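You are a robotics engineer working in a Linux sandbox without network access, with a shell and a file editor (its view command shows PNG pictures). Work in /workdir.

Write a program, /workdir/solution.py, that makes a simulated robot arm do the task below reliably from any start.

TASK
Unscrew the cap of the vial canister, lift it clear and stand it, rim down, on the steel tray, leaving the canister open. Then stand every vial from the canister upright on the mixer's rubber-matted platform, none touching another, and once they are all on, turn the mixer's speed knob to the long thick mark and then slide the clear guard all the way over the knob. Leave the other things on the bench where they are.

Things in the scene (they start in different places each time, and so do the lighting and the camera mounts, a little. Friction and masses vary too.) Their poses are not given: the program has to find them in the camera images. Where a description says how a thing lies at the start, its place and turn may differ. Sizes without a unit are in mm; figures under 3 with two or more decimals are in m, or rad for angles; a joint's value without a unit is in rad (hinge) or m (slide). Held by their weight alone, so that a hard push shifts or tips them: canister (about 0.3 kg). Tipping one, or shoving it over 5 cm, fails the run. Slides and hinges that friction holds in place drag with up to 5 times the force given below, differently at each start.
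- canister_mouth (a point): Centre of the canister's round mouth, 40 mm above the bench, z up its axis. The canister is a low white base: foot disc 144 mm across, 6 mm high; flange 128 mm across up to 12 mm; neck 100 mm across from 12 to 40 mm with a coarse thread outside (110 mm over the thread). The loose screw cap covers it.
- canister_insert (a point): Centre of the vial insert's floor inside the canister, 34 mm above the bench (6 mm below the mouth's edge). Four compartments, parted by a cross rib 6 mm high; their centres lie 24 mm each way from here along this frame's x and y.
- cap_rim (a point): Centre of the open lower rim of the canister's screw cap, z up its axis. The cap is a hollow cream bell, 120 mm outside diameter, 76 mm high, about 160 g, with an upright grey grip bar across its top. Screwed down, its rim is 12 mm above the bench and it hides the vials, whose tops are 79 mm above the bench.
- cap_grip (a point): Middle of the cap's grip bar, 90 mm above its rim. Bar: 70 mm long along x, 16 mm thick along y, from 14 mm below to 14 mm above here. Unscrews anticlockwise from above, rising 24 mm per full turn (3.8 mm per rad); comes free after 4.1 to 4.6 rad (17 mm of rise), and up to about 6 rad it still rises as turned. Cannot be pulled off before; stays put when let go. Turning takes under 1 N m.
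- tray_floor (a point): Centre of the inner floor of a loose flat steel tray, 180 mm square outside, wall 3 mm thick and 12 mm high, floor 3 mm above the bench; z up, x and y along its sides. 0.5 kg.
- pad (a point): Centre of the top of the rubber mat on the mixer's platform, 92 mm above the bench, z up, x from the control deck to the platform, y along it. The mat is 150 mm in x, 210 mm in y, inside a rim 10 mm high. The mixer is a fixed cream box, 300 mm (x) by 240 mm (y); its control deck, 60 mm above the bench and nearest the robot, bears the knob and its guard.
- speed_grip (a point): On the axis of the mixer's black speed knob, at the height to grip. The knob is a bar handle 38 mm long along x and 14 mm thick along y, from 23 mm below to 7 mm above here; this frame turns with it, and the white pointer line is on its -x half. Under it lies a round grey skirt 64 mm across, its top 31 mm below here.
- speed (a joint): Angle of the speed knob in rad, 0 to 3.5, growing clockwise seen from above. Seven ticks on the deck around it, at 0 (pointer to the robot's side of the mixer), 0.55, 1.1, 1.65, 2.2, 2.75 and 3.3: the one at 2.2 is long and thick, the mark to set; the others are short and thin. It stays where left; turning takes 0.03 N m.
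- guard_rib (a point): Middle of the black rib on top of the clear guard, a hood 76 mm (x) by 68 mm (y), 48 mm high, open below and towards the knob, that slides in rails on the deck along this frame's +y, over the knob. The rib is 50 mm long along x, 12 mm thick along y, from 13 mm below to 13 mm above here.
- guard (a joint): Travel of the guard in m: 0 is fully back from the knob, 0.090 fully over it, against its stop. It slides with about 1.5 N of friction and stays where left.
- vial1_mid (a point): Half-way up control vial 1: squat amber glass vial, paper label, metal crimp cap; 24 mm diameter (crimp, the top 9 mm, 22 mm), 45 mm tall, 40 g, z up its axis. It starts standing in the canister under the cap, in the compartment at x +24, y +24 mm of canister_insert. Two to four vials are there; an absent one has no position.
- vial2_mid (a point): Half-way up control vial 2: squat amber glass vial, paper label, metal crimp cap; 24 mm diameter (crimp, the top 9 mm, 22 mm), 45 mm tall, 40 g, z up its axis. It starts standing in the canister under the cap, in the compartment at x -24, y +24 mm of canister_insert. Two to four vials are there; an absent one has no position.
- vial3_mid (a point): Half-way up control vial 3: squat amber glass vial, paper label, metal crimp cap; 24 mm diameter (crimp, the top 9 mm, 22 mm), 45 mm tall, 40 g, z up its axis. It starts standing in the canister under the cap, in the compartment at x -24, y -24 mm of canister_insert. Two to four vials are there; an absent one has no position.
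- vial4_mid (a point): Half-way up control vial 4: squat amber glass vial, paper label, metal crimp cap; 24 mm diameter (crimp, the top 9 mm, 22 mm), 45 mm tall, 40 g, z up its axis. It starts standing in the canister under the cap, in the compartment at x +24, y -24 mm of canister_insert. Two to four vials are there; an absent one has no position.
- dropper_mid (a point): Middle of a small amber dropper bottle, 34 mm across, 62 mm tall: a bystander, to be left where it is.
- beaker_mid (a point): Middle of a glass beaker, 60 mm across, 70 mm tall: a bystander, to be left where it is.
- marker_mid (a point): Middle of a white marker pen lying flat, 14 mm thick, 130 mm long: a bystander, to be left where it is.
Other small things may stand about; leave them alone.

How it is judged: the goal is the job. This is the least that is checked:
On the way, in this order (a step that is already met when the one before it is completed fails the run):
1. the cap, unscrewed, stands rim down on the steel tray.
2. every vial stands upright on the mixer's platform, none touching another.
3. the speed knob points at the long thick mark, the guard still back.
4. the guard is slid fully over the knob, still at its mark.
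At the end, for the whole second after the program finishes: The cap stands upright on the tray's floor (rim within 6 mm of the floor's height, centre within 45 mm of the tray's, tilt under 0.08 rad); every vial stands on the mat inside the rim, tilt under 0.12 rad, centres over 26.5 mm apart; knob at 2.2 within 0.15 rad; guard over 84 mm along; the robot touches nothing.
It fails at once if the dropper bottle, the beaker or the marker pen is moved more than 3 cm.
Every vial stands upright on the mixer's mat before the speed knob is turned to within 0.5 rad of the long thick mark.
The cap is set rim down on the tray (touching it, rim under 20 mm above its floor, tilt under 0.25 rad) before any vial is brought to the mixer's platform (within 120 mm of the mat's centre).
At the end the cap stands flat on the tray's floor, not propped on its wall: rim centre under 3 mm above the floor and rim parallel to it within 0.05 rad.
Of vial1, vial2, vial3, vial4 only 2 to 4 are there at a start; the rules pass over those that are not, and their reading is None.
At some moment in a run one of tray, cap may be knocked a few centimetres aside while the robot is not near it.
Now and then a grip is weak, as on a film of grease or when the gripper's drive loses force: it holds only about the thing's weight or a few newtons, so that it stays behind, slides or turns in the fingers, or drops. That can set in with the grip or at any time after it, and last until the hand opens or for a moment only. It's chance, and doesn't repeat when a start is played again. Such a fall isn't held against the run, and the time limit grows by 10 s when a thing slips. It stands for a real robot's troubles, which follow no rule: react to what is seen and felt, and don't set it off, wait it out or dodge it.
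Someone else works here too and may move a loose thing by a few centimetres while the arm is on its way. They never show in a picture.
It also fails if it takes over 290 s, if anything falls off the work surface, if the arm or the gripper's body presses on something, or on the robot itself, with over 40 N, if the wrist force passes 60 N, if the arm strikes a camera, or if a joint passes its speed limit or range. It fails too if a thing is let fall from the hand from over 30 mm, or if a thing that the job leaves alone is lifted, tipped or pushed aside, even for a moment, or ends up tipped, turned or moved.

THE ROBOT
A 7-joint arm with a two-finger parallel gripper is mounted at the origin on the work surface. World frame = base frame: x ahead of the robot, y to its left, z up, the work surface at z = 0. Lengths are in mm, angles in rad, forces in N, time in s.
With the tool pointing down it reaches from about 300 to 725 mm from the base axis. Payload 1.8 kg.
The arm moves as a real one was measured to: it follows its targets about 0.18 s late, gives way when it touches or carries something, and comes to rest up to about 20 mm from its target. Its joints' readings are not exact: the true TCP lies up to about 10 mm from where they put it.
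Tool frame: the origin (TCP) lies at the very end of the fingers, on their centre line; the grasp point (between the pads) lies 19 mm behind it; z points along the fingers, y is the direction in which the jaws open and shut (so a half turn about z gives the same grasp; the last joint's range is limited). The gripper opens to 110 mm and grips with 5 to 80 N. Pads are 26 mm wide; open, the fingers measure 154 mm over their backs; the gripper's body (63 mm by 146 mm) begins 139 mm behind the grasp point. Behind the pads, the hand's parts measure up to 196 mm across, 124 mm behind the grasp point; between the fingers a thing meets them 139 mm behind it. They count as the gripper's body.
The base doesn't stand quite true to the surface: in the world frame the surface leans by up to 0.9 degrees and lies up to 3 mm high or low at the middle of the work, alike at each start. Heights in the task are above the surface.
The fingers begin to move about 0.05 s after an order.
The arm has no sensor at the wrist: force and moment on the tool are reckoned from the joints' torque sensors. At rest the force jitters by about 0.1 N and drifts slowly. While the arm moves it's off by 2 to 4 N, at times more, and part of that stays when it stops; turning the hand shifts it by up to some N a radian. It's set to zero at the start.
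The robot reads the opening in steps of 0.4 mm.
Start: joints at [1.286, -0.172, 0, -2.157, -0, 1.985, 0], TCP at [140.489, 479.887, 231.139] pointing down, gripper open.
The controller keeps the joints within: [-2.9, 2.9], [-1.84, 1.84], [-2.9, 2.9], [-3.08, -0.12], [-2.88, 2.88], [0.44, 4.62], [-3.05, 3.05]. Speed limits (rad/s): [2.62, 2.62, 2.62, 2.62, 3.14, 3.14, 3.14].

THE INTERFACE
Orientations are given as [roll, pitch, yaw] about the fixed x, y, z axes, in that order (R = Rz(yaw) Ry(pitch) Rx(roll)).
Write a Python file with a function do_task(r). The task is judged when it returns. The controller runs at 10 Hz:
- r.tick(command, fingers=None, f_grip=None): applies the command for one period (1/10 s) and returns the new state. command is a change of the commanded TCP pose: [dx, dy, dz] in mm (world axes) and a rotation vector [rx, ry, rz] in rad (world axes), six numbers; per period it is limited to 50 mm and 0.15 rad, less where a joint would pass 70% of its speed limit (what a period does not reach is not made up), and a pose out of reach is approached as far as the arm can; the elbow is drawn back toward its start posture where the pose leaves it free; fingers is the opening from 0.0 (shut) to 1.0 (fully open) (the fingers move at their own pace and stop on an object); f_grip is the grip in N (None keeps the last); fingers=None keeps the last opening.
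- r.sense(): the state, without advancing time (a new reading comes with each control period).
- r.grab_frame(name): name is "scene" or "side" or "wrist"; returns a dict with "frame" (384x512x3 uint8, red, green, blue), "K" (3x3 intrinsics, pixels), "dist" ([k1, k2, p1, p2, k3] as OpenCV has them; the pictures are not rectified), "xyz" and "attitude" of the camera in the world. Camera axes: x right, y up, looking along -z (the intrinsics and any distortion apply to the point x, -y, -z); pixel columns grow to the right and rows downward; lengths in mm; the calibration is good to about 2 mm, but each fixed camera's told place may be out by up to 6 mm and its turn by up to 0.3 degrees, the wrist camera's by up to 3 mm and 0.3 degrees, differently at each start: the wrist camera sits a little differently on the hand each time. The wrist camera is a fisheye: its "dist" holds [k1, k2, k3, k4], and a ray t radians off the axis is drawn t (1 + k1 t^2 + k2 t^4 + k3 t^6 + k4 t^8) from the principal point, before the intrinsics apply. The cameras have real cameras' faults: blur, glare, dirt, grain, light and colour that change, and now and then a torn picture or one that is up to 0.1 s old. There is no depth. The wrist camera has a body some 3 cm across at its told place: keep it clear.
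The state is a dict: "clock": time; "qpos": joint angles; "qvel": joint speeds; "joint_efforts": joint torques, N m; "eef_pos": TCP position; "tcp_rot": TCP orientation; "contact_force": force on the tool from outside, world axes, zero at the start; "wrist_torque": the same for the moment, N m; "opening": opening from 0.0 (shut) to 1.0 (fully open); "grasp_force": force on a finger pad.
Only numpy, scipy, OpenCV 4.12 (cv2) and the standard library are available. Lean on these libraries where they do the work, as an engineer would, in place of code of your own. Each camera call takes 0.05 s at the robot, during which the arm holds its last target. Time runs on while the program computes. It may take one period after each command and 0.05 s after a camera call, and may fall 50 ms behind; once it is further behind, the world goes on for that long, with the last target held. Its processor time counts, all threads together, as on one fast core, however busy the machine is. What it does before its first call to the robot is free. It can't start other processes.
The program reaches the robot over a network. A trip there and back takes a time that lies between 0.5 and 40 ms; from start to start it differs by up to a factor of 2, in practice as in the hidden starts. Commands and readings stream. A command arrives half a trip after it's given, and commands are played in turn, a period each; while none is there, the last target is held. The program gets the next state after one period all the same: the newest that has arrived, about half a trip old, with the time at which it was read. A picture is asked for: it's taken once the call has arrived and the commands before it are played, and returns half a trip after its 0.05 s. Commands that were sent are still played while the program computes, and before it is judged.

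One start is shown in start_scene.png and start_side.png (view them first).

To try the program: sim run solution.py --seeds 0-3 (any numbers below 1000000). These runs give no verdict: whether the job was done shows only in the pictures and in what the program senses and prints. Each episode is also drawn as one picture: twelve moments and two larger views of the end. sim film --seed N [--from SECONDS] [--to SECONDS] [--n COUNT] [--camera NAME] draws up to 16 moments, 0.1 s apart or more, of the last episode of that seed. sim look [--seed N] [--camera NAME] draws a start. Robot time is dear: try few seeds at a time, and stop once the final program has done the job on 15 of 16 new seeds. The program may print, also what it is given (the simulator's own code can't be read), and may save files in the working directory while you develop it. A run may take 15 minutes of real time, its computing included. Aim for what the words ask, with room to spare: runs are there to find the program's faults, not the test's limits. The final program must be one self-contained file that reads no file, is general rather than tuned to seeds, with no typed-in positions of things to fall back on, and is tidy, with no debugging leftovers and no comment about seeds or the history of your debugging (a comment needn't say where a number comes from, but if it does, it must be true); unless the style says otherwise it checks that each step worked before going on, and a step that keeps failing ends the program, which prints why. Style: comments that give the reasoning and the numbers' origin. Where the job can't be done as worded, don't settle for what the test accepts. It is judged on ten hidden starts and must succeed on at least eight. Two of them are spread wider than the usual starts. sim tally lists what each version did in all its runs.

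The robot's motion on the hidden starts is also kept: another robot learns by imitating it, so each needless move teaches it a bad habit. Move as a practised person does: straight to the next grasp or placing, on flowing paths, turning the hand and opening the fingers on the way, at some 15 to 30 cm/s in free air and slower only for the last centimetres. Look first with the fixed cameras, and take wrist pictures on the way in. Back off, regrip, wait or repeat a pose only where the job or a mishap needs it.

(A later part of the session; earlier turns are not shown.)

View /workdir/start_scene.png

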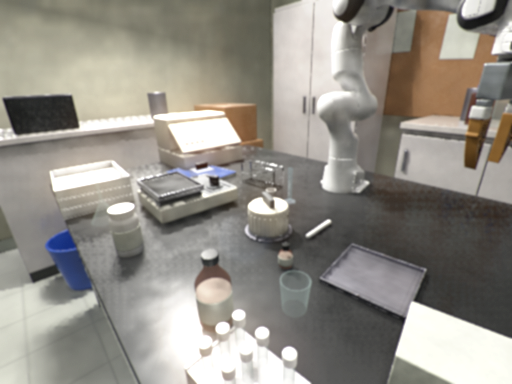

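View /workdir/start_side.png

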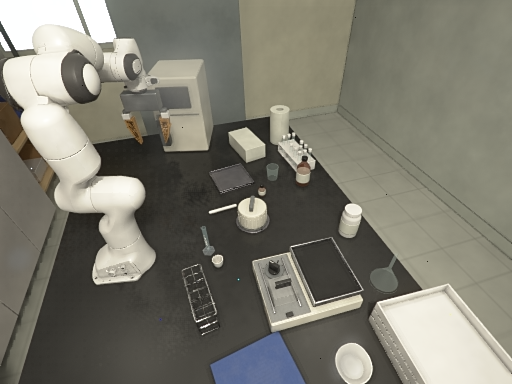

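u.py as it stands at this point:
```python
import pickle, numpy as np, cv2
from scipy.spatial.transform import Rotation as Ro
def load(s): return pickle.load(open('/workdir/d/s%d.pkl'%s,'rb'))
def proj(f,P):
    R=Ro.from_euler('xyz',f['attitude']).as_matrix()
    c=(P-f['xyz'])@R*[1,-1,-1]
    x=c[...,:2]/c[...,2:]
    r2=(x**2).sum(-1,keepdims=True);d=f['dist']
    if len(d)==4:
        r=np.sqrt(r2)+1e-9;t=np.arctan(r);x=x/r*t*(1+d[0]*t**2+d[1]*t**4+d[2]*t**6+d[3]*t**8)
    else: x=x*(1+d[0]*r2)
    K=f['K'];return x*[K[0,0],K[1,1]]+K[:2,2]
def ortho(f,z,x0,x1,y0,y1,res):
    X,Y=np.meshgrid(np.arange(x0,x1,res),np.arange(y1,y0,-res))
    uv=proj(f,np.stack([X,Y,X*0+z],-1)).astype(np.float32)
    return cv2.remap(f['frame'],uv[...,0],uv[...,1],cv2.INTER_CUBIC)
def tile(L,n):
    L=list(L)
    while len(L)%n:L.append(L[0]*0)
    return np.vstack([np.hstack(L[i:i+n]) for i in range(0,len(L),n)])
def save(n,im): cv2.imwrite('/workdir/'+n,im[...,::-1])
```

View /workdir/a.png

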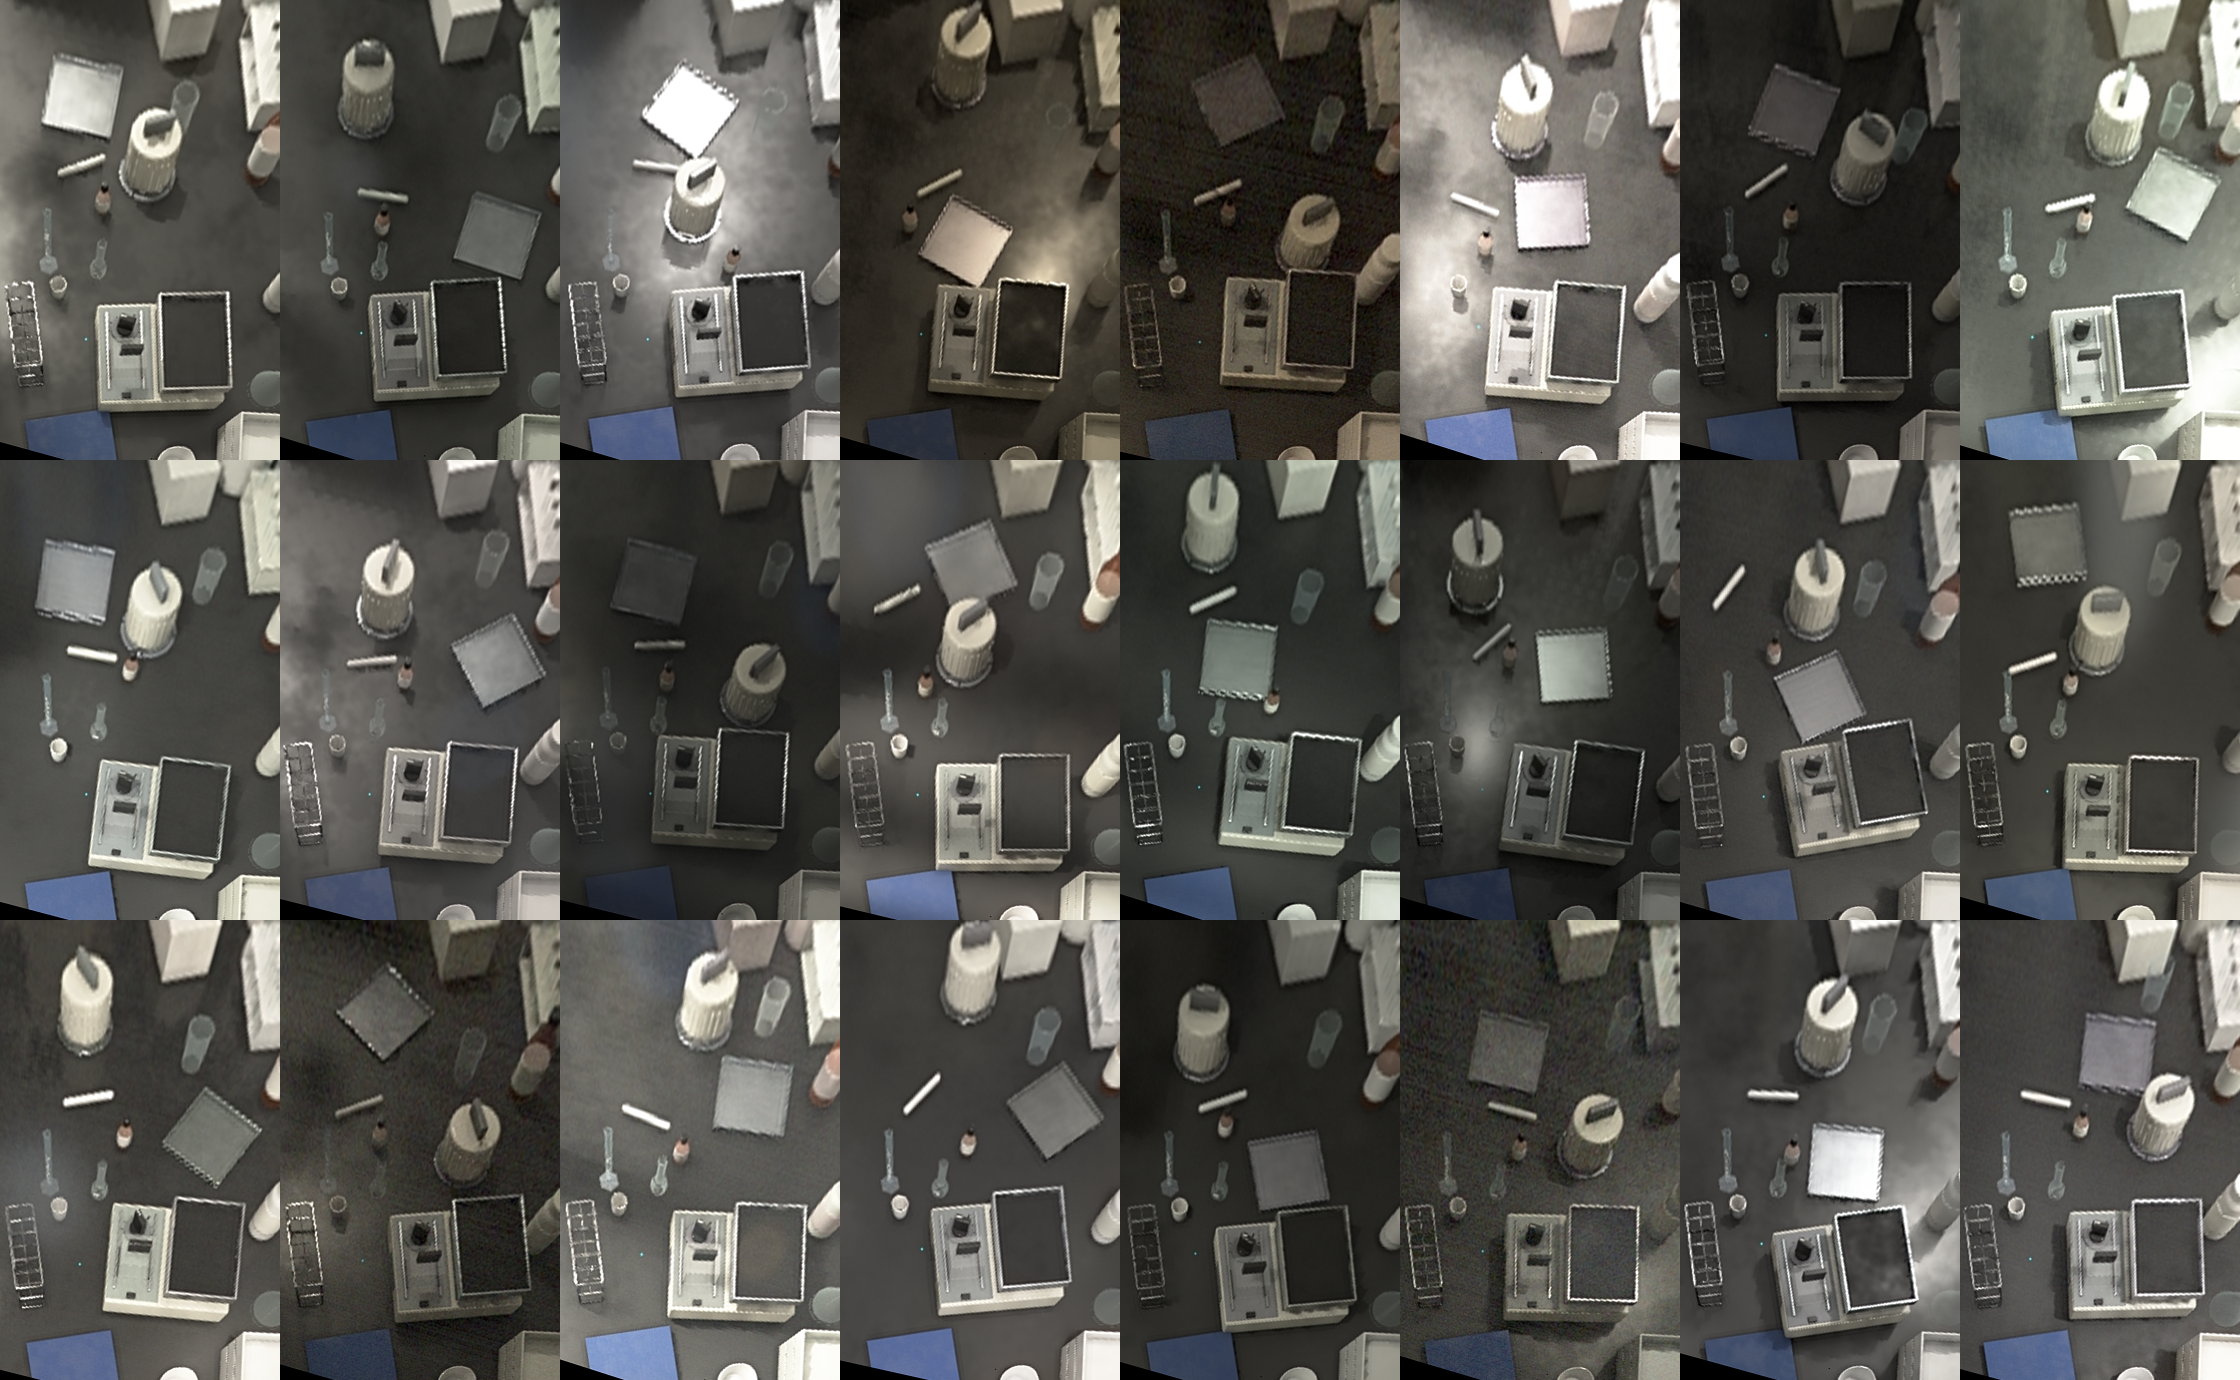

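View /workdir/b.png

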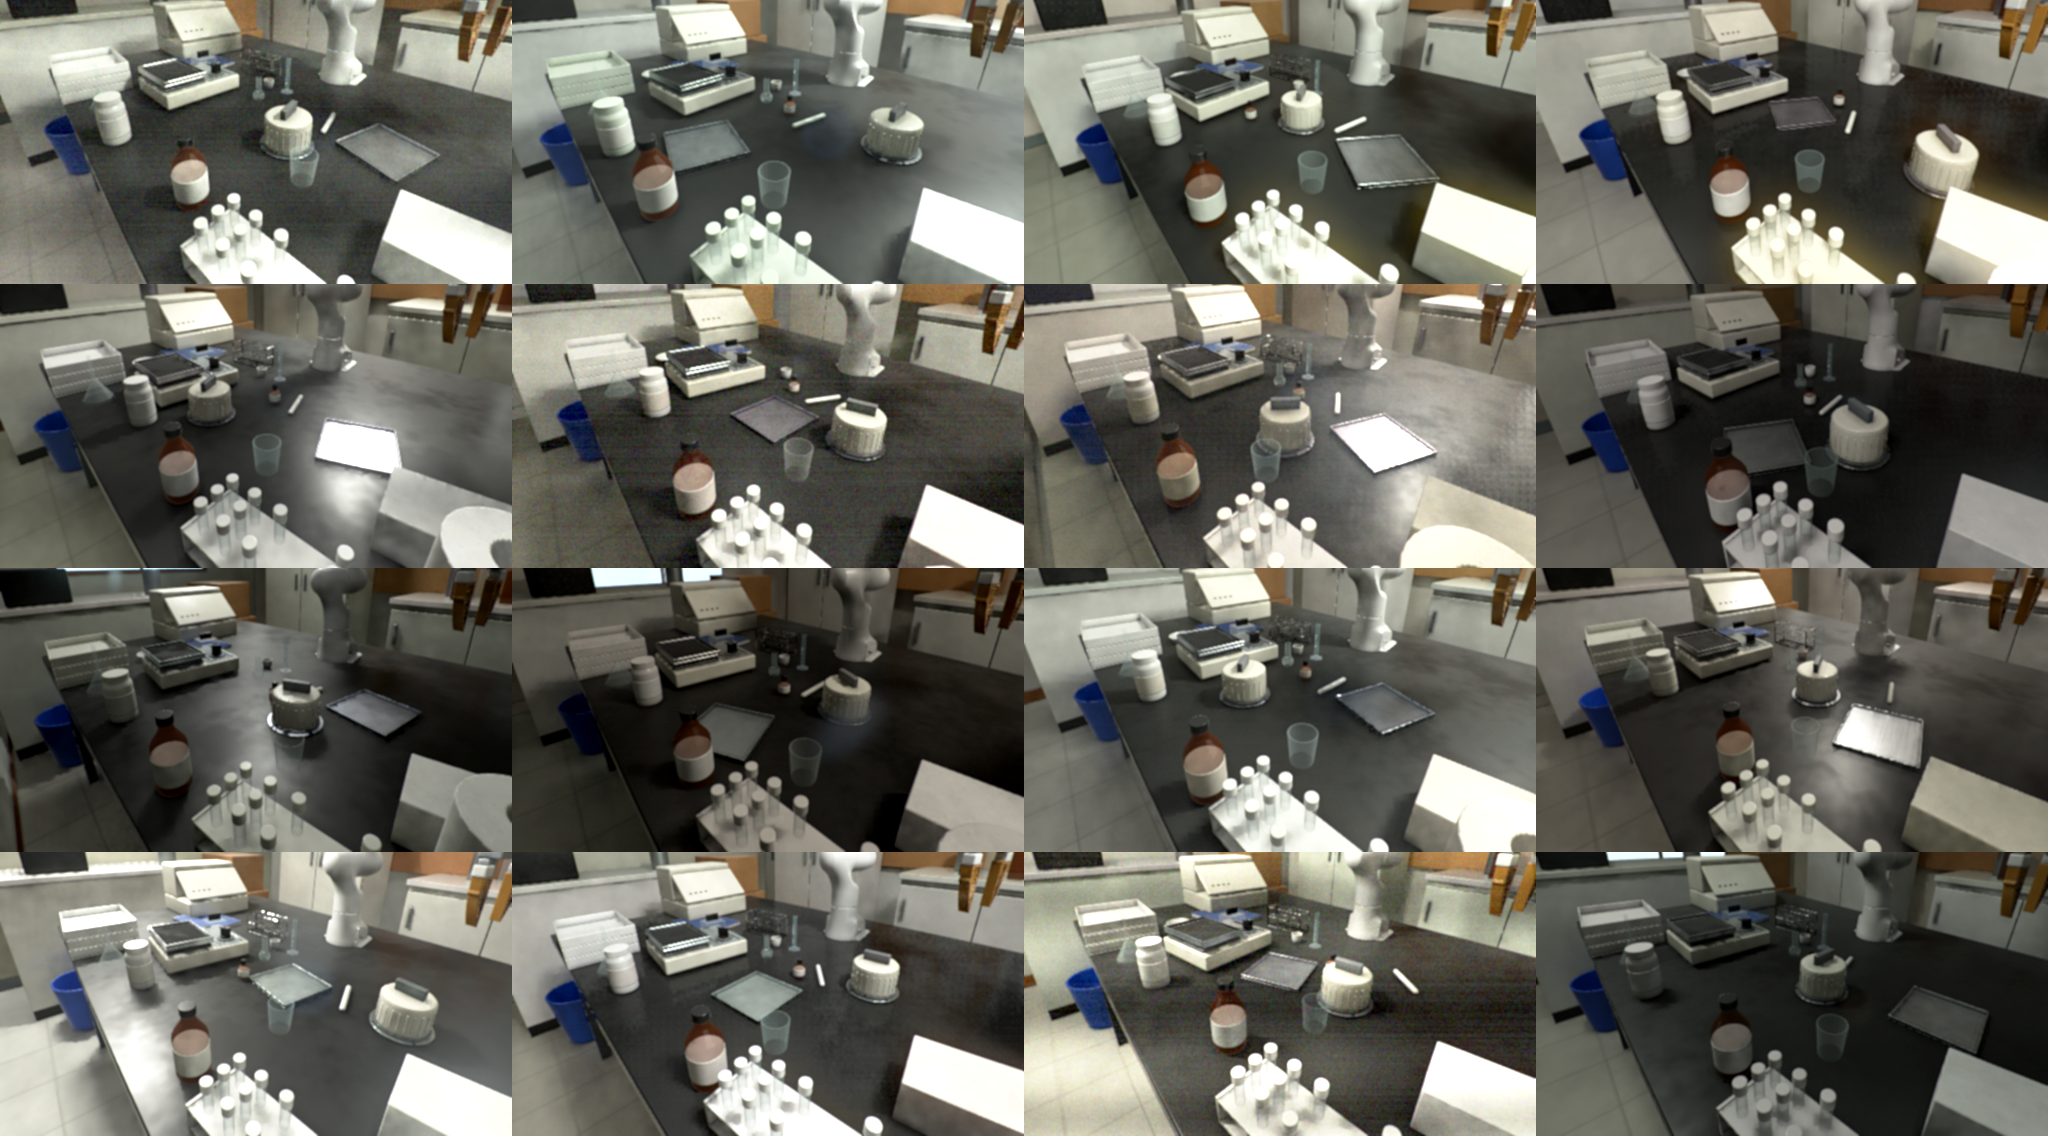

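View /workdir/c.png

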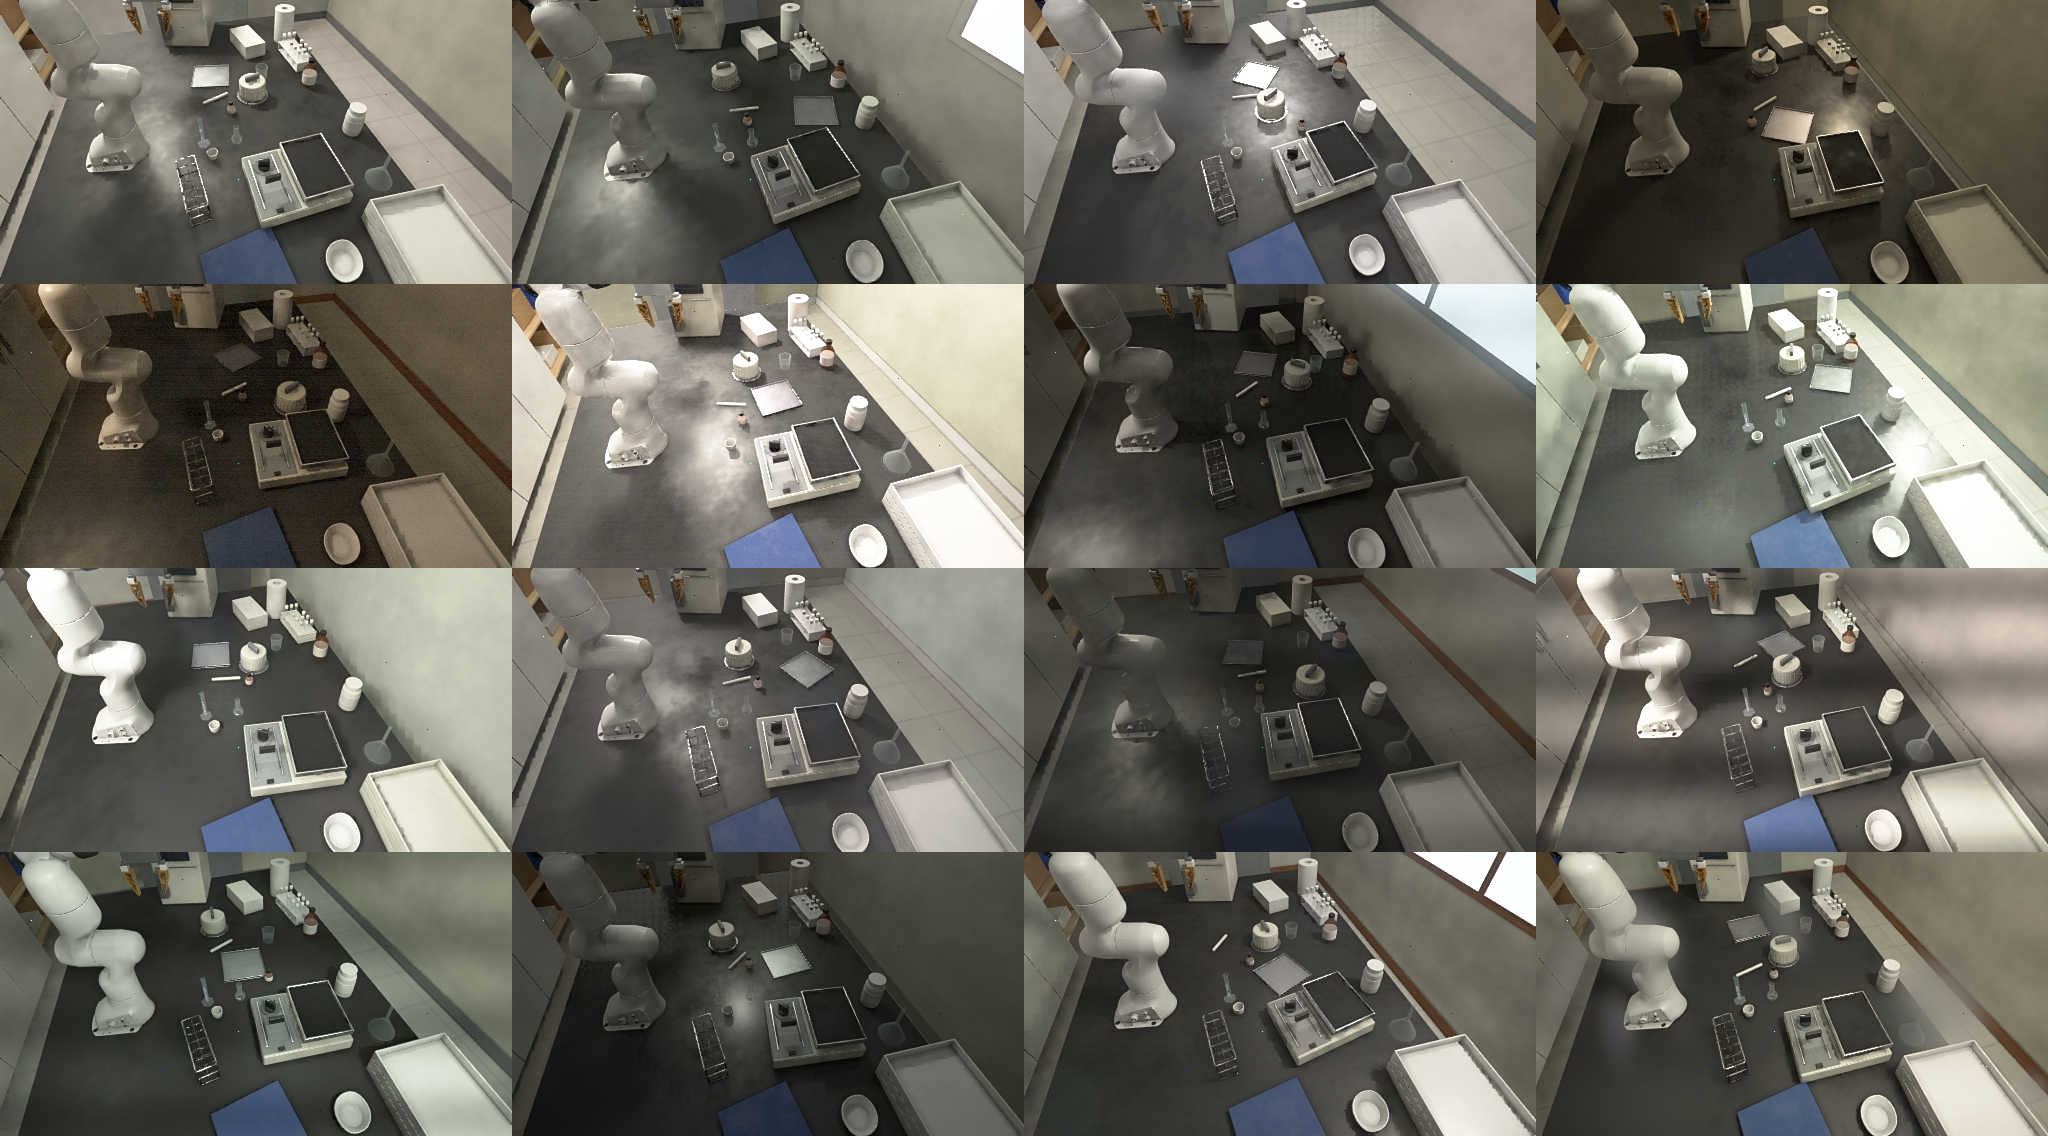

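```bash
cd /workdir; cat > p1.py <<'E'
import pickle, numpy as np
def do_task(r):
    s=r.sense(); cmd=np.r_[s['eef_pos'],s['tcp_rot'][2]]; log=[]; fr=[]
    def go(g,T,hold=8,fing=None):
        nonlocal cmd
        a=cmd.copy(); g=np.array(g,float); n=int(T*10)
        for i in range(1,n+hold+1):
            u=min(i/n,1); p=a+(g-a)*(3*u*u-2*u**3); d=p-cmd; cmd=p
            s=r.tick([*d[:3],0,0,d[3]],fingers=fing); log.append((cmd.copy(),s))
        f=r.grab_frame('wrist'); f['s']=s; fr.append(f)
        print(np.round(g,2),np.round(s['eef_pos']-g[:3],1),np.round(s['tcp_rot'],3),np.round(s['contact_force'],1),np.round(s['qpos'],2),round(s['clock'],2))
    go([357,394,200,0.8],1.6)
    go([527,192,220,0.3],1.8)
    go([527,192,150,0.3],1,fing=0.5)
    go([527,192,150,-2],2.5,fing=0.35)
    go([527,192,150,2],4.2,fing=0.2)
    go([608,-294,230,0],3.5,fing=1)
    go([455,-253,230,0],1.5)
    go([455,-253,160,0],1,fing=0.4)
    go([455,-253,160,1.1],1.5)
    go([455,-340,170,0],1.5,fing=0)
    go([458,-340,170,0],.5)
    go([461,-340,170,0],.5)
    pickle.dump((log,fr),open('d/p1.pkl','wb'))
E
sim run p1.py --seeds 0; python3 - <<'E'
from u import *
np.set_printoptions(suppress=True,linewidth=200,precision=2)
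log,fr=pickle.load(open('d/p1.pkl','rb'))
save('a.png',tile([f['frame'] for f in fr],4))
for c,s in log[:110]: print('%.2f'%s['clock'],c,s['eef_pos']-c[:3],(s['tcp_rot']%(2*np.pi)-[np.pi,0,c[3]]+1)%(2*np.pi)*100-100,s['contact_force'],round(s['opening'],2))
E
```

View /workdir/a.png

```text
seed 0: ran (33.0 s)
  peaks (forces smoothed over 0.04 s; joint_speed as a share of its limit): {'wrist_N': 1.07, 'joint_speed': 0.45}
  printed:
    [357.  394.  200.    0.8] [-6.9 -5.9 -2.1] [-3.136  0.014  0.82 ] [ 1.6  0.2 -2.2] [ 0.99 -0.07 -0.16 -2.12 -0.01  2.04  0.02] 2.38
    [5.27e+02 1.92e+02 2.20e+02 3.00e-01] [ 1.1 -1.8 -3.8] [ 3.136 -0.017  0.322] [ 2.3 -2.7 -0.4] [ 0.56  0.01 -0.22 -2.   -0.01  2.02  0.03] 5.07
    [5.27e+02 1.92e+02 1.50e+02 3.00e-01] [-1.9 -4.2 -0.7] [3.13  0.019 0.319] [ 2.8 -1.6  0.1] [ 0.46  0.09 -0.12 -2.06 -0.    2.13  0.03] 6.95
    [527. 192. 150.  -2.] [-2.1 -3.7 -0.8] [ 3.133 -0.019 -1.978] [-2.6 -9.8  0.7] [ 0.43  0.09 -0.09 -2.06 -0.    2.13  2.33] 10.33
    [527. 192. 150.   2.] [-3.4  0.3 -0.9] [-3.122 -0.004  1.984] [-3.6 -0.9 -0.6] [ 0.31  0.09  0.04 -2.06 -0.    2.13 -1.63] 15.42
    [ 608. -294.  230.    0.] [ 1.2  0.7 -4.3] [-3.141 -0.015  0.018] [ 3.4 -3.   0.3] [-0.3   0.38 -0.19 -1.47  0.08  1.86 -0.51] 19.8
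    [ 455. -253.  230.    0.] [ 1.   2.6 -1.8] [-3.118e+00  1.600e-02  2.000e-03] [ 3.8 -3.3 -0.8] [-0.41 -0.08 -0.1  -2.06  0.    1.95 -0.51] 22.18
    [ 455. -253.  160.    0.] [-2.7  2.9 -0.4] [-3.126e+00  1.500e-02 -1.000e-03] [ 3.  -3.8 -0. ] [-0.45 -0.04 -0.06 -2.19  0.    2.13 -0.51] 24.07
    [ 455.  -253.   160.     1.1] [-2.2  3.7 -0.4] [-3.121 -0.006  1.083] [ 0.1 -0.4  0.9] [-0.46 -0.04 -0.05 -2.19  0.    2.13 -1.59] 26.45
    [ 455. -340.  170.    0.] [-1.3 -1.  -3.8] [ 3.132 -0.01   0.02 ] [ 3.6 -2.2 -0.6] [-0.57  0.07 -0.07 -2.05  0.    2.13 -0.67] 28.83
    [ 458. -340.  170.    0.] [-1.1 -0.9 -3.6] [ 3.132 -0.012  0.019] [ 3.  -3.  -0.7] [-0.59  0.07 -0.05 -2.04  0.    2.13 -0.66] 30.22
    [ 461. -340.  170.    0.] [-1.  -0.7 -3.7] [ 3.133 -0.012  0.019] [ 3.1 -3.6  0.1] [-0.6   0.08 -0.04 -2.03  0.    2.13 -0.66] 31.6
seed 0 drawn, picture: /workdir/pics/film_27_0.png
1 run
0.08 [142.94 478.99 229.57   1.28] [-2.43  0.97  0.34] [-0.    0.21  0.55] [-0.07 -0.16  0.07] 1.0
0.18 [149.81 476.26 228.62   1.27] [-9.3   3.69  1.29] [0.   0.21 2.09] [0.02 0.03 0.05] 1.0
0.28 [160.49 472.02 227.15   1.24] [-19.38   7.76   2.76] [0.01 0.21 4.36] [-0.81 -0.69 -0.01] 1.0
0.38 [174.33 466.52 225.23   1.21] [-29.26  11.9    4.5 ] [0.09 0.24 6.61] [-1.65  0.23  0.07] 1.0
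0.48 [190.72 460.02 222.97   1.17] [-36.75  14.8    5.9 ] [0.25 0.43 8.34] [-1.42  0.91 -1.56] 1.0
0.58 [209.01 452.76 220.44   1.13] [-41.82  16.13   6.9 ] [0.49 0.75 9.51] [-1.8   1.3  -1.34] 1.0
0.68 [228.56 444.99 217.74   1.09] [-45.28  16.26   7.71] [ 0.78  1.15 10.26] [-1.66  1.25 -1.06] 1.0
0.78 [248.75 436.98 214.95   1.04] [-47.41  15.83   8.38] [ 1.    1.49 10.8 ] [-1.21  1.71  0.08] 1.0
0.88 [268.94 428.96 212.16   1.  ] [-48.01  15.56   8.81] [ 1.11  1.54 11.16] [-0.77 -0.2  -0.04] 1.0
0.98 [288.5  421.2  209.46   0.95] [-47.5   14.93   8.62] [ 1.2   1.48 11.29] [ 0.87  0.79 -0.34] 1.0
1.08 [306.79 413.94 206.94   0.91] [-46.1   13.38   7.56] [ 1.29  1.41 11.14] [-0.05 -0.14 -0.52] 1.0
1.18 [323.17 407.43 204.67   0.88] [-43.81  10.86   5.76] [ 1.39  1.36 10.64] [ 0.78  0.79 -0.29] 1.0
1.28 [337.02 401.93 202.76   0.84] [-40.44   7.48   3.61] [1.43 1.34 9.72] [ 0.29 -0.32  0.27] 1.0
1.38 [347.7  397.69 201.29   0.82] [-35.47   3.91   2.  ] [1.37 1.36 8.45] [ 1.3  0.6 -1.8] 1.0
1.48 [354.57 394.97 200.34   0.81] [-28.54   0.48   0.9 ] [1.24 1.36 6.85] [ 0.88 -0.8  -1.01] 1.0
1.58 [357.  394.  200.    0.8] [-19.78  -3.03  -0.21] [1.06 1.37 4.93] [ 1.76 -0.23 -0.38] 1.0
1.68 [357.  394.  200.    0.8] [-12.03  -5.8   -1.32] [0.88 1.42 3.28] [ 1.53  0.12 -0.88] 1.0
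1.78 [357.  394.  200.    0.8] [-7.98 -6.91 -2.1 ] [0.75 1.5  2.42] [ 1.69 -0.15 -1.12] 1.0
1.88 [357.  394.  200.    0.8] [-6.66 -6.85 -2.45] [0.69 1.53 2.1 ] [ 1.96 -0.27 -1.16] 1.0
1.98 [357.  394.  200.    0.8] [-6.64 -6.41 -2.42] [0.66 1.52 2.  ] [ 2.28 -0.05 -1.36] 1.0
2.08 [357.  394.  200.    0.8] [-6.9  -5.97 -2.25] [0.63 1.48 1.99] [ 1.86 -0.1  -1.49] 1.0
2.18 [357.  394.  200.    0.8] [-7.04 -5.74 -2.14] [0.6  1.46 2.  ] [ 1.84  0.27 -1.79] 1.0
2.28 [357.  394.  200.    0.8] [-7.01 -5.74 -2.11] [0.56 1.45 2.  ] [ 1.58  0.21 -1.85] 1.0
2.38 [357.  394.  200.    0.8] [-6.88 -5.86 -2.08] [0.53 1.45 1.97] [ 1.64  0.17 -2.17] 1.0
2.57 [358.52 392.2  200.18   0.8 ] [-8.18 -4.23 -2.21] [0.47 1.44 2.38] [ 1.8  -0.03 -1.98] 1.0
2.67 [362.83 387.07 200.69   0.78] [-12.25   0.68  -2.71] [0.46 1.43 3.58] [ 1.63  0.25 -1.94] 1.0
2.77 [369.59 379.04 201.48   0.76] [-17.68   7.5   -3.5 ] [0.44 1.43 5.14] [ 1.07  0.49 -1.74] 1.0
2.87 [378.45 368.51 202.52   0.74] [-22.88  14.67  -4.54] [0.44 1.43 6.67] [ 0.22 -0.38 -0.75] 1.0
2.97 [389.06 355.9  203.77   0.71] [-27.07  21.22  -5.79] [0.44 1.43 8.03] [ 1.16  0.76 -0.32] 1.0
3.07 [401.07 341.63 205.19   0.67] [-30.22  26.8   -7.19] [0.45 1.43 9.17] [ 2.56  0.12 -1.  ] 1.0
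3.17 [414.13 326.11 206.72   0.63] [-32.22  31.17  -8.52] [ 0.49  1.39 10.  ] [ 1.69  0.1  -1.11] 1.0
3.27 [427.89 309.76 208.34   0.59] [-33.09  34.23  -9.52] [ 0.57  1.25 10.49] [ 1.04 -0.05  0.16] 1.0
3.37 [442.   293.   210.     0.55] [-33.18  36.09 -10.04] [ 0.67  1.   10.72] [ 1.02 -1.71 -0.81] 1.0
3.47 [456.11 276.24 211.66   0.51] [-32.8   36.89 -10.01] [ 0.77  0.64 10.76] [0.56 0.87 0.22] 1.0
3.57 [469.87 259.89 213.28   0.47] [-32.08  36.63  -9.41] [ 0.87  0.16 10.63] [ 1.43 -1.17 -0.5 ] 1.0
3.67 [482.93 244.37 214.81   0.43] [-31.02  35.29  -8.22] [ 0.97 -0.42 10.33] [ 1.54 -0.58 -0.12] 1.0
3.77 [494.94 230.1  216.23   0.39] [-29.33  32.93  -6.68] [ 1.04 -1.06  9.86] [ 2.12 -2.16 -0.06] 1.0
3.87 [505.55 217.49 217.48   0.36] [-26.53  29.61  -5.4 ] [ 1.   -1.66  9.19] [ 1.61 -1.44 -0.72] 1.0
3.97 [514.41 206.96 218.52   0.34] [-23.07  25.11  -4.68] [ 0.83 -1.96  8.34] [ 2.01 -1.57 -0.88] 1.0
4.07 [521.17 198.93 219.31   0.32] [-18.91  19.56  -4.35] [ 0.56 -2.02  7.3 ] [ 2.19 -1.25 -0.21] 1.0
4.17 [525.48 193.8  219.82   0.3 ] [-13.81  13.19  -4.14] [ 0.25 -2.01  6.05] [ 2.31 -1.22 -0.72] 1.0
4.27 [527.  192.  220.    0.3] [-7.77  6.06 -3.88] [-0.06 -1.96  4.56] [ 3.44 -2.69 -1.  ] 1.0
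4.37 [527.  192.  220.    0.3] [-2.37 -0.07 -3.69] [-0.31 -1.9   3.25] [ 1.86 -2.78 -1.73] 1.0
4.47 [527.  192.  220.    0.3] [ 0.69 -3.3  -3.74] [-0.47 -1.83  2.54] [ 3.03 -2.53 -0.53] 1.0
4.57 [527.  192.  220.    0.3] [ 1.75 -3.99 -3.87] [-0.54 -1.77  2.27] [ 2.71 -2.54 -0.08] 1.0
4.67 [527.  192.  220.    0.3] [ 1.64 -3.15 -3.9 ] [-0.56 -1.73  2.22] [ 2.06 -2.41 -0.48] 1.0
4.77 [527.  192.  220.    0.3] [ 1.25 -2.12 -3.82] [-0.56 -1.72  2.23] [ 2.29 -2.48 -0.38] 1.0
4.87 [527.  192.  220.    0.3] [ 1.07 -1.58 -3.76] [-0.55 -1.72  2.24] [ 2.23 -2.68 -0.35] 1.0
4.97 [527.  192.  220.    0.3] [ 1.06 -1.55 -3.75] [-0.55 -1.72  2.24] [ 2.26 -2.59 -0.47] 1.0
5.07 [527.  192.  220.    0.3] [ 1.13 -1.75 -3.75] [-0.54 -1.72  2.2 ] [ 2.34 -2.74 -0.41] 1.0
5.25 [527.   192.   218.04   0.3 ] [ 1.21 -1.99 -1.8 ] [-0.54 -1.71  2.15] [ 1.95 -3.07 -0.29] 0.98
5.35 [527.   192.   212.72   0.3 ] [ 1.21 -2.02  3.46] [-0.54 -1.7   2.15] [ 2.11 -2.64  0.07] 0.71
5.45 [527.   192.   204.88   0.3 ] [ 1.08 -2.09 10.57] [-0.56 -1.57  2.15] [ 2.17 -3.06  0.45] 0.53
5.55 [527.   192.   195.36   0.3 ] [ 0.63 -2.41 17.63] [-0.65 -1.14  2.14] [ 2.75 -2.43  0.54] 0.5
5.65 [527.  192.  185.    0.3] [-0.32 -3.09 23.15] [-0.83 -0.27  2.12] [ 2.33 -2.31  0.53] 0.5
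5.75 [527.   192.   174.64   0.3 ] [-1.68 -3.98 25.93] [-1.03  0.76  2.09] [ 3.3  -2.04  0.96] 0.5
5.85 [527.   192.   165.12   0.3 ] [-1.57 -4.14 25.47] [-1.16  1.15  2.05] [ 3.17 -1.39 -0.14] 0.5
5.95 [527.   192.   157.28   0.3 ] [-1.3  -4.12 22.08] [-1.24  1.34  2.  ] [ 3.38 -2.69 -0.55] 0.5
6.05 [527.   192.   151.96   0.3 ] [-1.33 -4.18 16.55] [-1.3   1.52  1.94] [ 2.31 -1.79 -0.47] 0.5
6.15 [527.  192.  150.    0.3] [-1.54 -4.31  9.41] [-1.34  1.69  1.89] [ 3.39 -1.69 -0.54] 0.5
6.25 [527.  192.  150.    0.3] [-1.82 -4.47  3.01] [-1.37  1.85  1.87] [ 3.   -2.45 -1.12] 0.5
6.35 [527.  192.  150.    0.3] [-2.05 -4.59 -0.14] [-1.38  1.97  1.86] [ 3.35 -1.58 -0.64] 0.5
6.45 [527.  192.  150.    0.3] [-2.09 -4.57 -0.62] [-1.35  1.99  1.86] [ 3.32 -1.86  0.25] 0.5
6.55 [527.  192.  150.    0.3] [-1.9  -4.46 -0.6 ] [-1.31  1.93  1.85] [ 3.3  -1.99 -0.04] 0.5
6.65 [527.  192.  150.    0.3] [-1.87 -4.39 -0.62] [-1.27  1.92  1.85] [ 3.14 -1.94 -0.1 ] 0.5
6.75 [527.  192.  150.    0.3] [-1.88 -4.31 -0.64] [-1.23  1.92  1.86] [ 3.27 -1.62  0.17] 0.5
6.85 [527.  192.  150.    0.3] [-1.91 -4.23 -0.66] [-1.2   1.92  1.86] [ 3.13 -1.69 -0.19] 0.5
6.95 [527.  192.  150.    0.3] [-1.94 -4.15 -0.68] [-1.16  1.92  1.86] [ 2.85 -1.58  0.07] 0.5
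7.13 [527.   192.   150.     0.29] [-1.99 -4.04 -0.72] [-1.11  1.93  2.94] [ 2.69 -1.59 -0.17] 0.48
7.23 [527.   192.   150.     0.26] [-1.97 -4.07 -0.73] [-1.09  1.93  5.94] [ 3.01 -1.39 -0.23] 0.37
7.33 [527.   192.   150.     0.21] [-1.94 -4.15 -0.74] [-1.09  1.92  9.74] [ 2.8  -2.32 -0.63] 0.35
7.43 [527.   192.   150.     0.14] [-1.93 -4.17 -0.75] [-1.13  1.89 13.57] [ 3.41 -3.23 -0.66] 0.35
7.53 [527.   192.   150.     0.06] [-1.95 -4.07 -0.75] [-1.2   1.83 17.17] [ 4.19 -2.18 -0.14] 0.35
7.63 [527.   192.   150.    -0.03] [-1.99 -3.91 -0.75] [-1.3   1.75 20.44] [ 3.51 -2.1  -0.65] 0.35
7.73 [527.   192.   150.    -0.14] [-2.04 -3.74 -0.75] [-1.42  1.64 23.34] [ 3.53 -2.37 -1.08] 0.35
7.83 [527.   192.   150.    -0.26] [-2.07 -3.6  -0.75] [-1.56  1.51 25.85] [ 3.36 -3.61  0.37] 0.35
7.93 [527.   192.   150.    -0.38] [-2.09 -3.55 -0.75] [-1.71  1.34 27.98] [ 3.87 -3.93 -1.05] 0.35
8.03 [527.   192.   150.    -0.51] [-2.09 -3.54 -0.75] [-1.85  1.14 29.7 ] [ 3.61 -4.41  0.07] 0.35
8.13 [527.   192.   150.    -0.64] [-2.09 -3.55 -0.75] [-1.97  0.91 31.04] [ 3.09 -5.23 -0.24] 0.35
8.23 [527.   192.   150.    -0.78] [-2.09 -3.54 -0.75] [-2.07  0.65 31.98] [ 2.13 -6.64  0.59] 0.35
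8.33 [527.   192.   150.    -0.92] [-2.09 -3.54 -0.75] [-2.14  0.37 32.53] [ 2.54 -7.32  1.18] 0.35
8.43 [527.   192.   150.    -1.06] [-2.09 -3.54 -0.75] [-2.17  0.08 32.69] [ 2.12 -7.25  0.14] 0.35
8.53 [527.   192.   150.    -1.19] [-2.09 -3.54 -0.75] [-2.16 -0.22 32.46] [ 2.56 -6.36 -0.53] 0.35
8.63 [527.   192.   150.    -1.32] [-2.09 -3.54 -0.75] [-2.11 -0.51 31.83] [ 0.85 -8.07 -0.46] 0.35
8.73 [527.   192.   150.    -1.44] [-2.09 -3.54 -0.75] [-2.02 -0.79 30.81] [ 1.81 -7.69 -0.23] 0.35
8.83 [527.   192.   150.    -1.56] [-2.09 -3.54 -0.75] [-1.9  -1.04 29.4 ] [ 0.15 -7.99  0.11] 0.35
8.93 [527.   192.   150.    -1.67] [-2.09 -3.54 -0.75] [-1.76 -1.27 27.59] [-0.73 -8.81 -0.04] 0.35
9.03 [527.   192.   150.    -1.76] [-2.09 -3.54 -0.75] [-1.6  -1.47 25.39] [-1.11 -9.73 -0.2 ] 0.35
9.13 [527.   192.   150.    -1.84] [-2.09 -3.54 -0.75] [-1.43 -1.63 22.79] [-1.42 -8.35  0.04] 0.35
9.23 [527.   192.   150.    -1.91] [-2.09 -3.54 -0.75] [-1.27 -1.76 19.8 ] [-2.07 -8.75  0.36] 0.35
9.33 [527.   192.   150.    -1.96] [-2.09 -3.54 -0.75] [-1.12 -1.86 16.42] [-1.34 -8.09  0.27] 0.35
9.43 [527.   192.   150.    -1.99] [-2.09 -3.54 -0.75] [-0.99 -1.93 12.64] [-3.09 -8.81 -0.43] 0.35
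9.53 [527. 192. 150.  -2.] [-2.09 -3.54 -0.75] [-0.88 -1.98  8.46] [-1.59 -9.07 -0.47] 0.35
9.63 [527. 192. 150.  -2.] [-2.09 -3.54 -0.75] [-0.82 -2.01  5.03] [-2.92 -8.79 -0.1 ] 0.35
9.73 [527. 192. 150.  -2.] [-2.08 -3.58 -0.75] [-0.78 -2.02  3.3 ] [-2.68 -9.64  0.01] 0.35
9.83 [527. 192. 150.  -2.] [-2.04 -3.69 -0.76] [-0.78 -2.02  2.61] [-2.56 -9.7   0.4 ] 0.35
9.93 [527. 192. 150.  -2.] [-2.   -3.81 -0.77] [-0.79 -2.01  2.34] [-2.87 -9.74  0.76] 0.35
10.03 [527. 192. 150.  -2.] [-1.98 -3.86 -0.78] [-0.8  -1.99  2.23] [-2.93 -9.85  0.61] 0.35
10.13 [527. 192. 150.  -2.] [-2.   -3.84 -0.8 ] [-0.82 -1.98  2.18] [-2.65 -9.75  0.81] 0.35
10.23 [527. 192. 150.  -2.] [-2.03 -3.78 -0.81] [-0.84 -1.96  2.16] [-2.72 -9.83  0.72] 0.35
10.33 [527. 192. 150.  -2.] [-2.06 -3.7  -0.82] [-0.86 -1.94  2.15] [-2.62 -9.78  0.74] 0.35
10.52 [527.   192.   150.    -1.99] [-2.1  -3.6  -0.84] [-0.89 -1.92  1.47] [-2.72 -9.53  0.7 ] 0.33
10.62 [527.   192.   150.    -1.97] [-2.12 -3.55 -0.85] [-0.9  -1.91 -0.49] [-2.7 -9.6  0.9] 0.22
10.72 [527.   192.   150.    -1.94] [-2.23 -3.25 -0.86] [-0.91 -1.9  -3.64] [-2.58 -9.73  1.21] 0.2
10.82 [527.  192.  150.   -1.9] [-2.52 -2.45 -0.87] [-0.94 -1.87 -7.6 ] [-2.73 -9.45  1.06] 0.2
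10.92 [527.   192.   150.    -1.84] [-2.87 -1.52 -0.88] [ -1.    -1.83 -10.85] [-2.45 -8.41  0.03] 0.2
11.02 [527.   192.   150.    -1.78] [-3.03 -1.07 -0.9 ] [ -1.09  -1.77 -13.54] [-2.01 -8.81 -0.87] 0.2
11.12 [527.  192.  150.   -1.7] [-3.02 -1.11 -0.91] [ -1.2   -1.69 -15.95] [-2.98 -9.44 -1.1 ] 0.2
11.22 [527.   192.   150.    -1.62] [-2.94 -1.35 -0.92] [ -1.32  -1.58 -18.16] [-2.72 -8.94 -1.38] 0.2
11.32 [527.   192.   150.    -1.53] [-2.88 -1.54 -0.93] [ -1.45  -1.45 -20.21] [-1.83 -9.18 -0.88] 0.2
```

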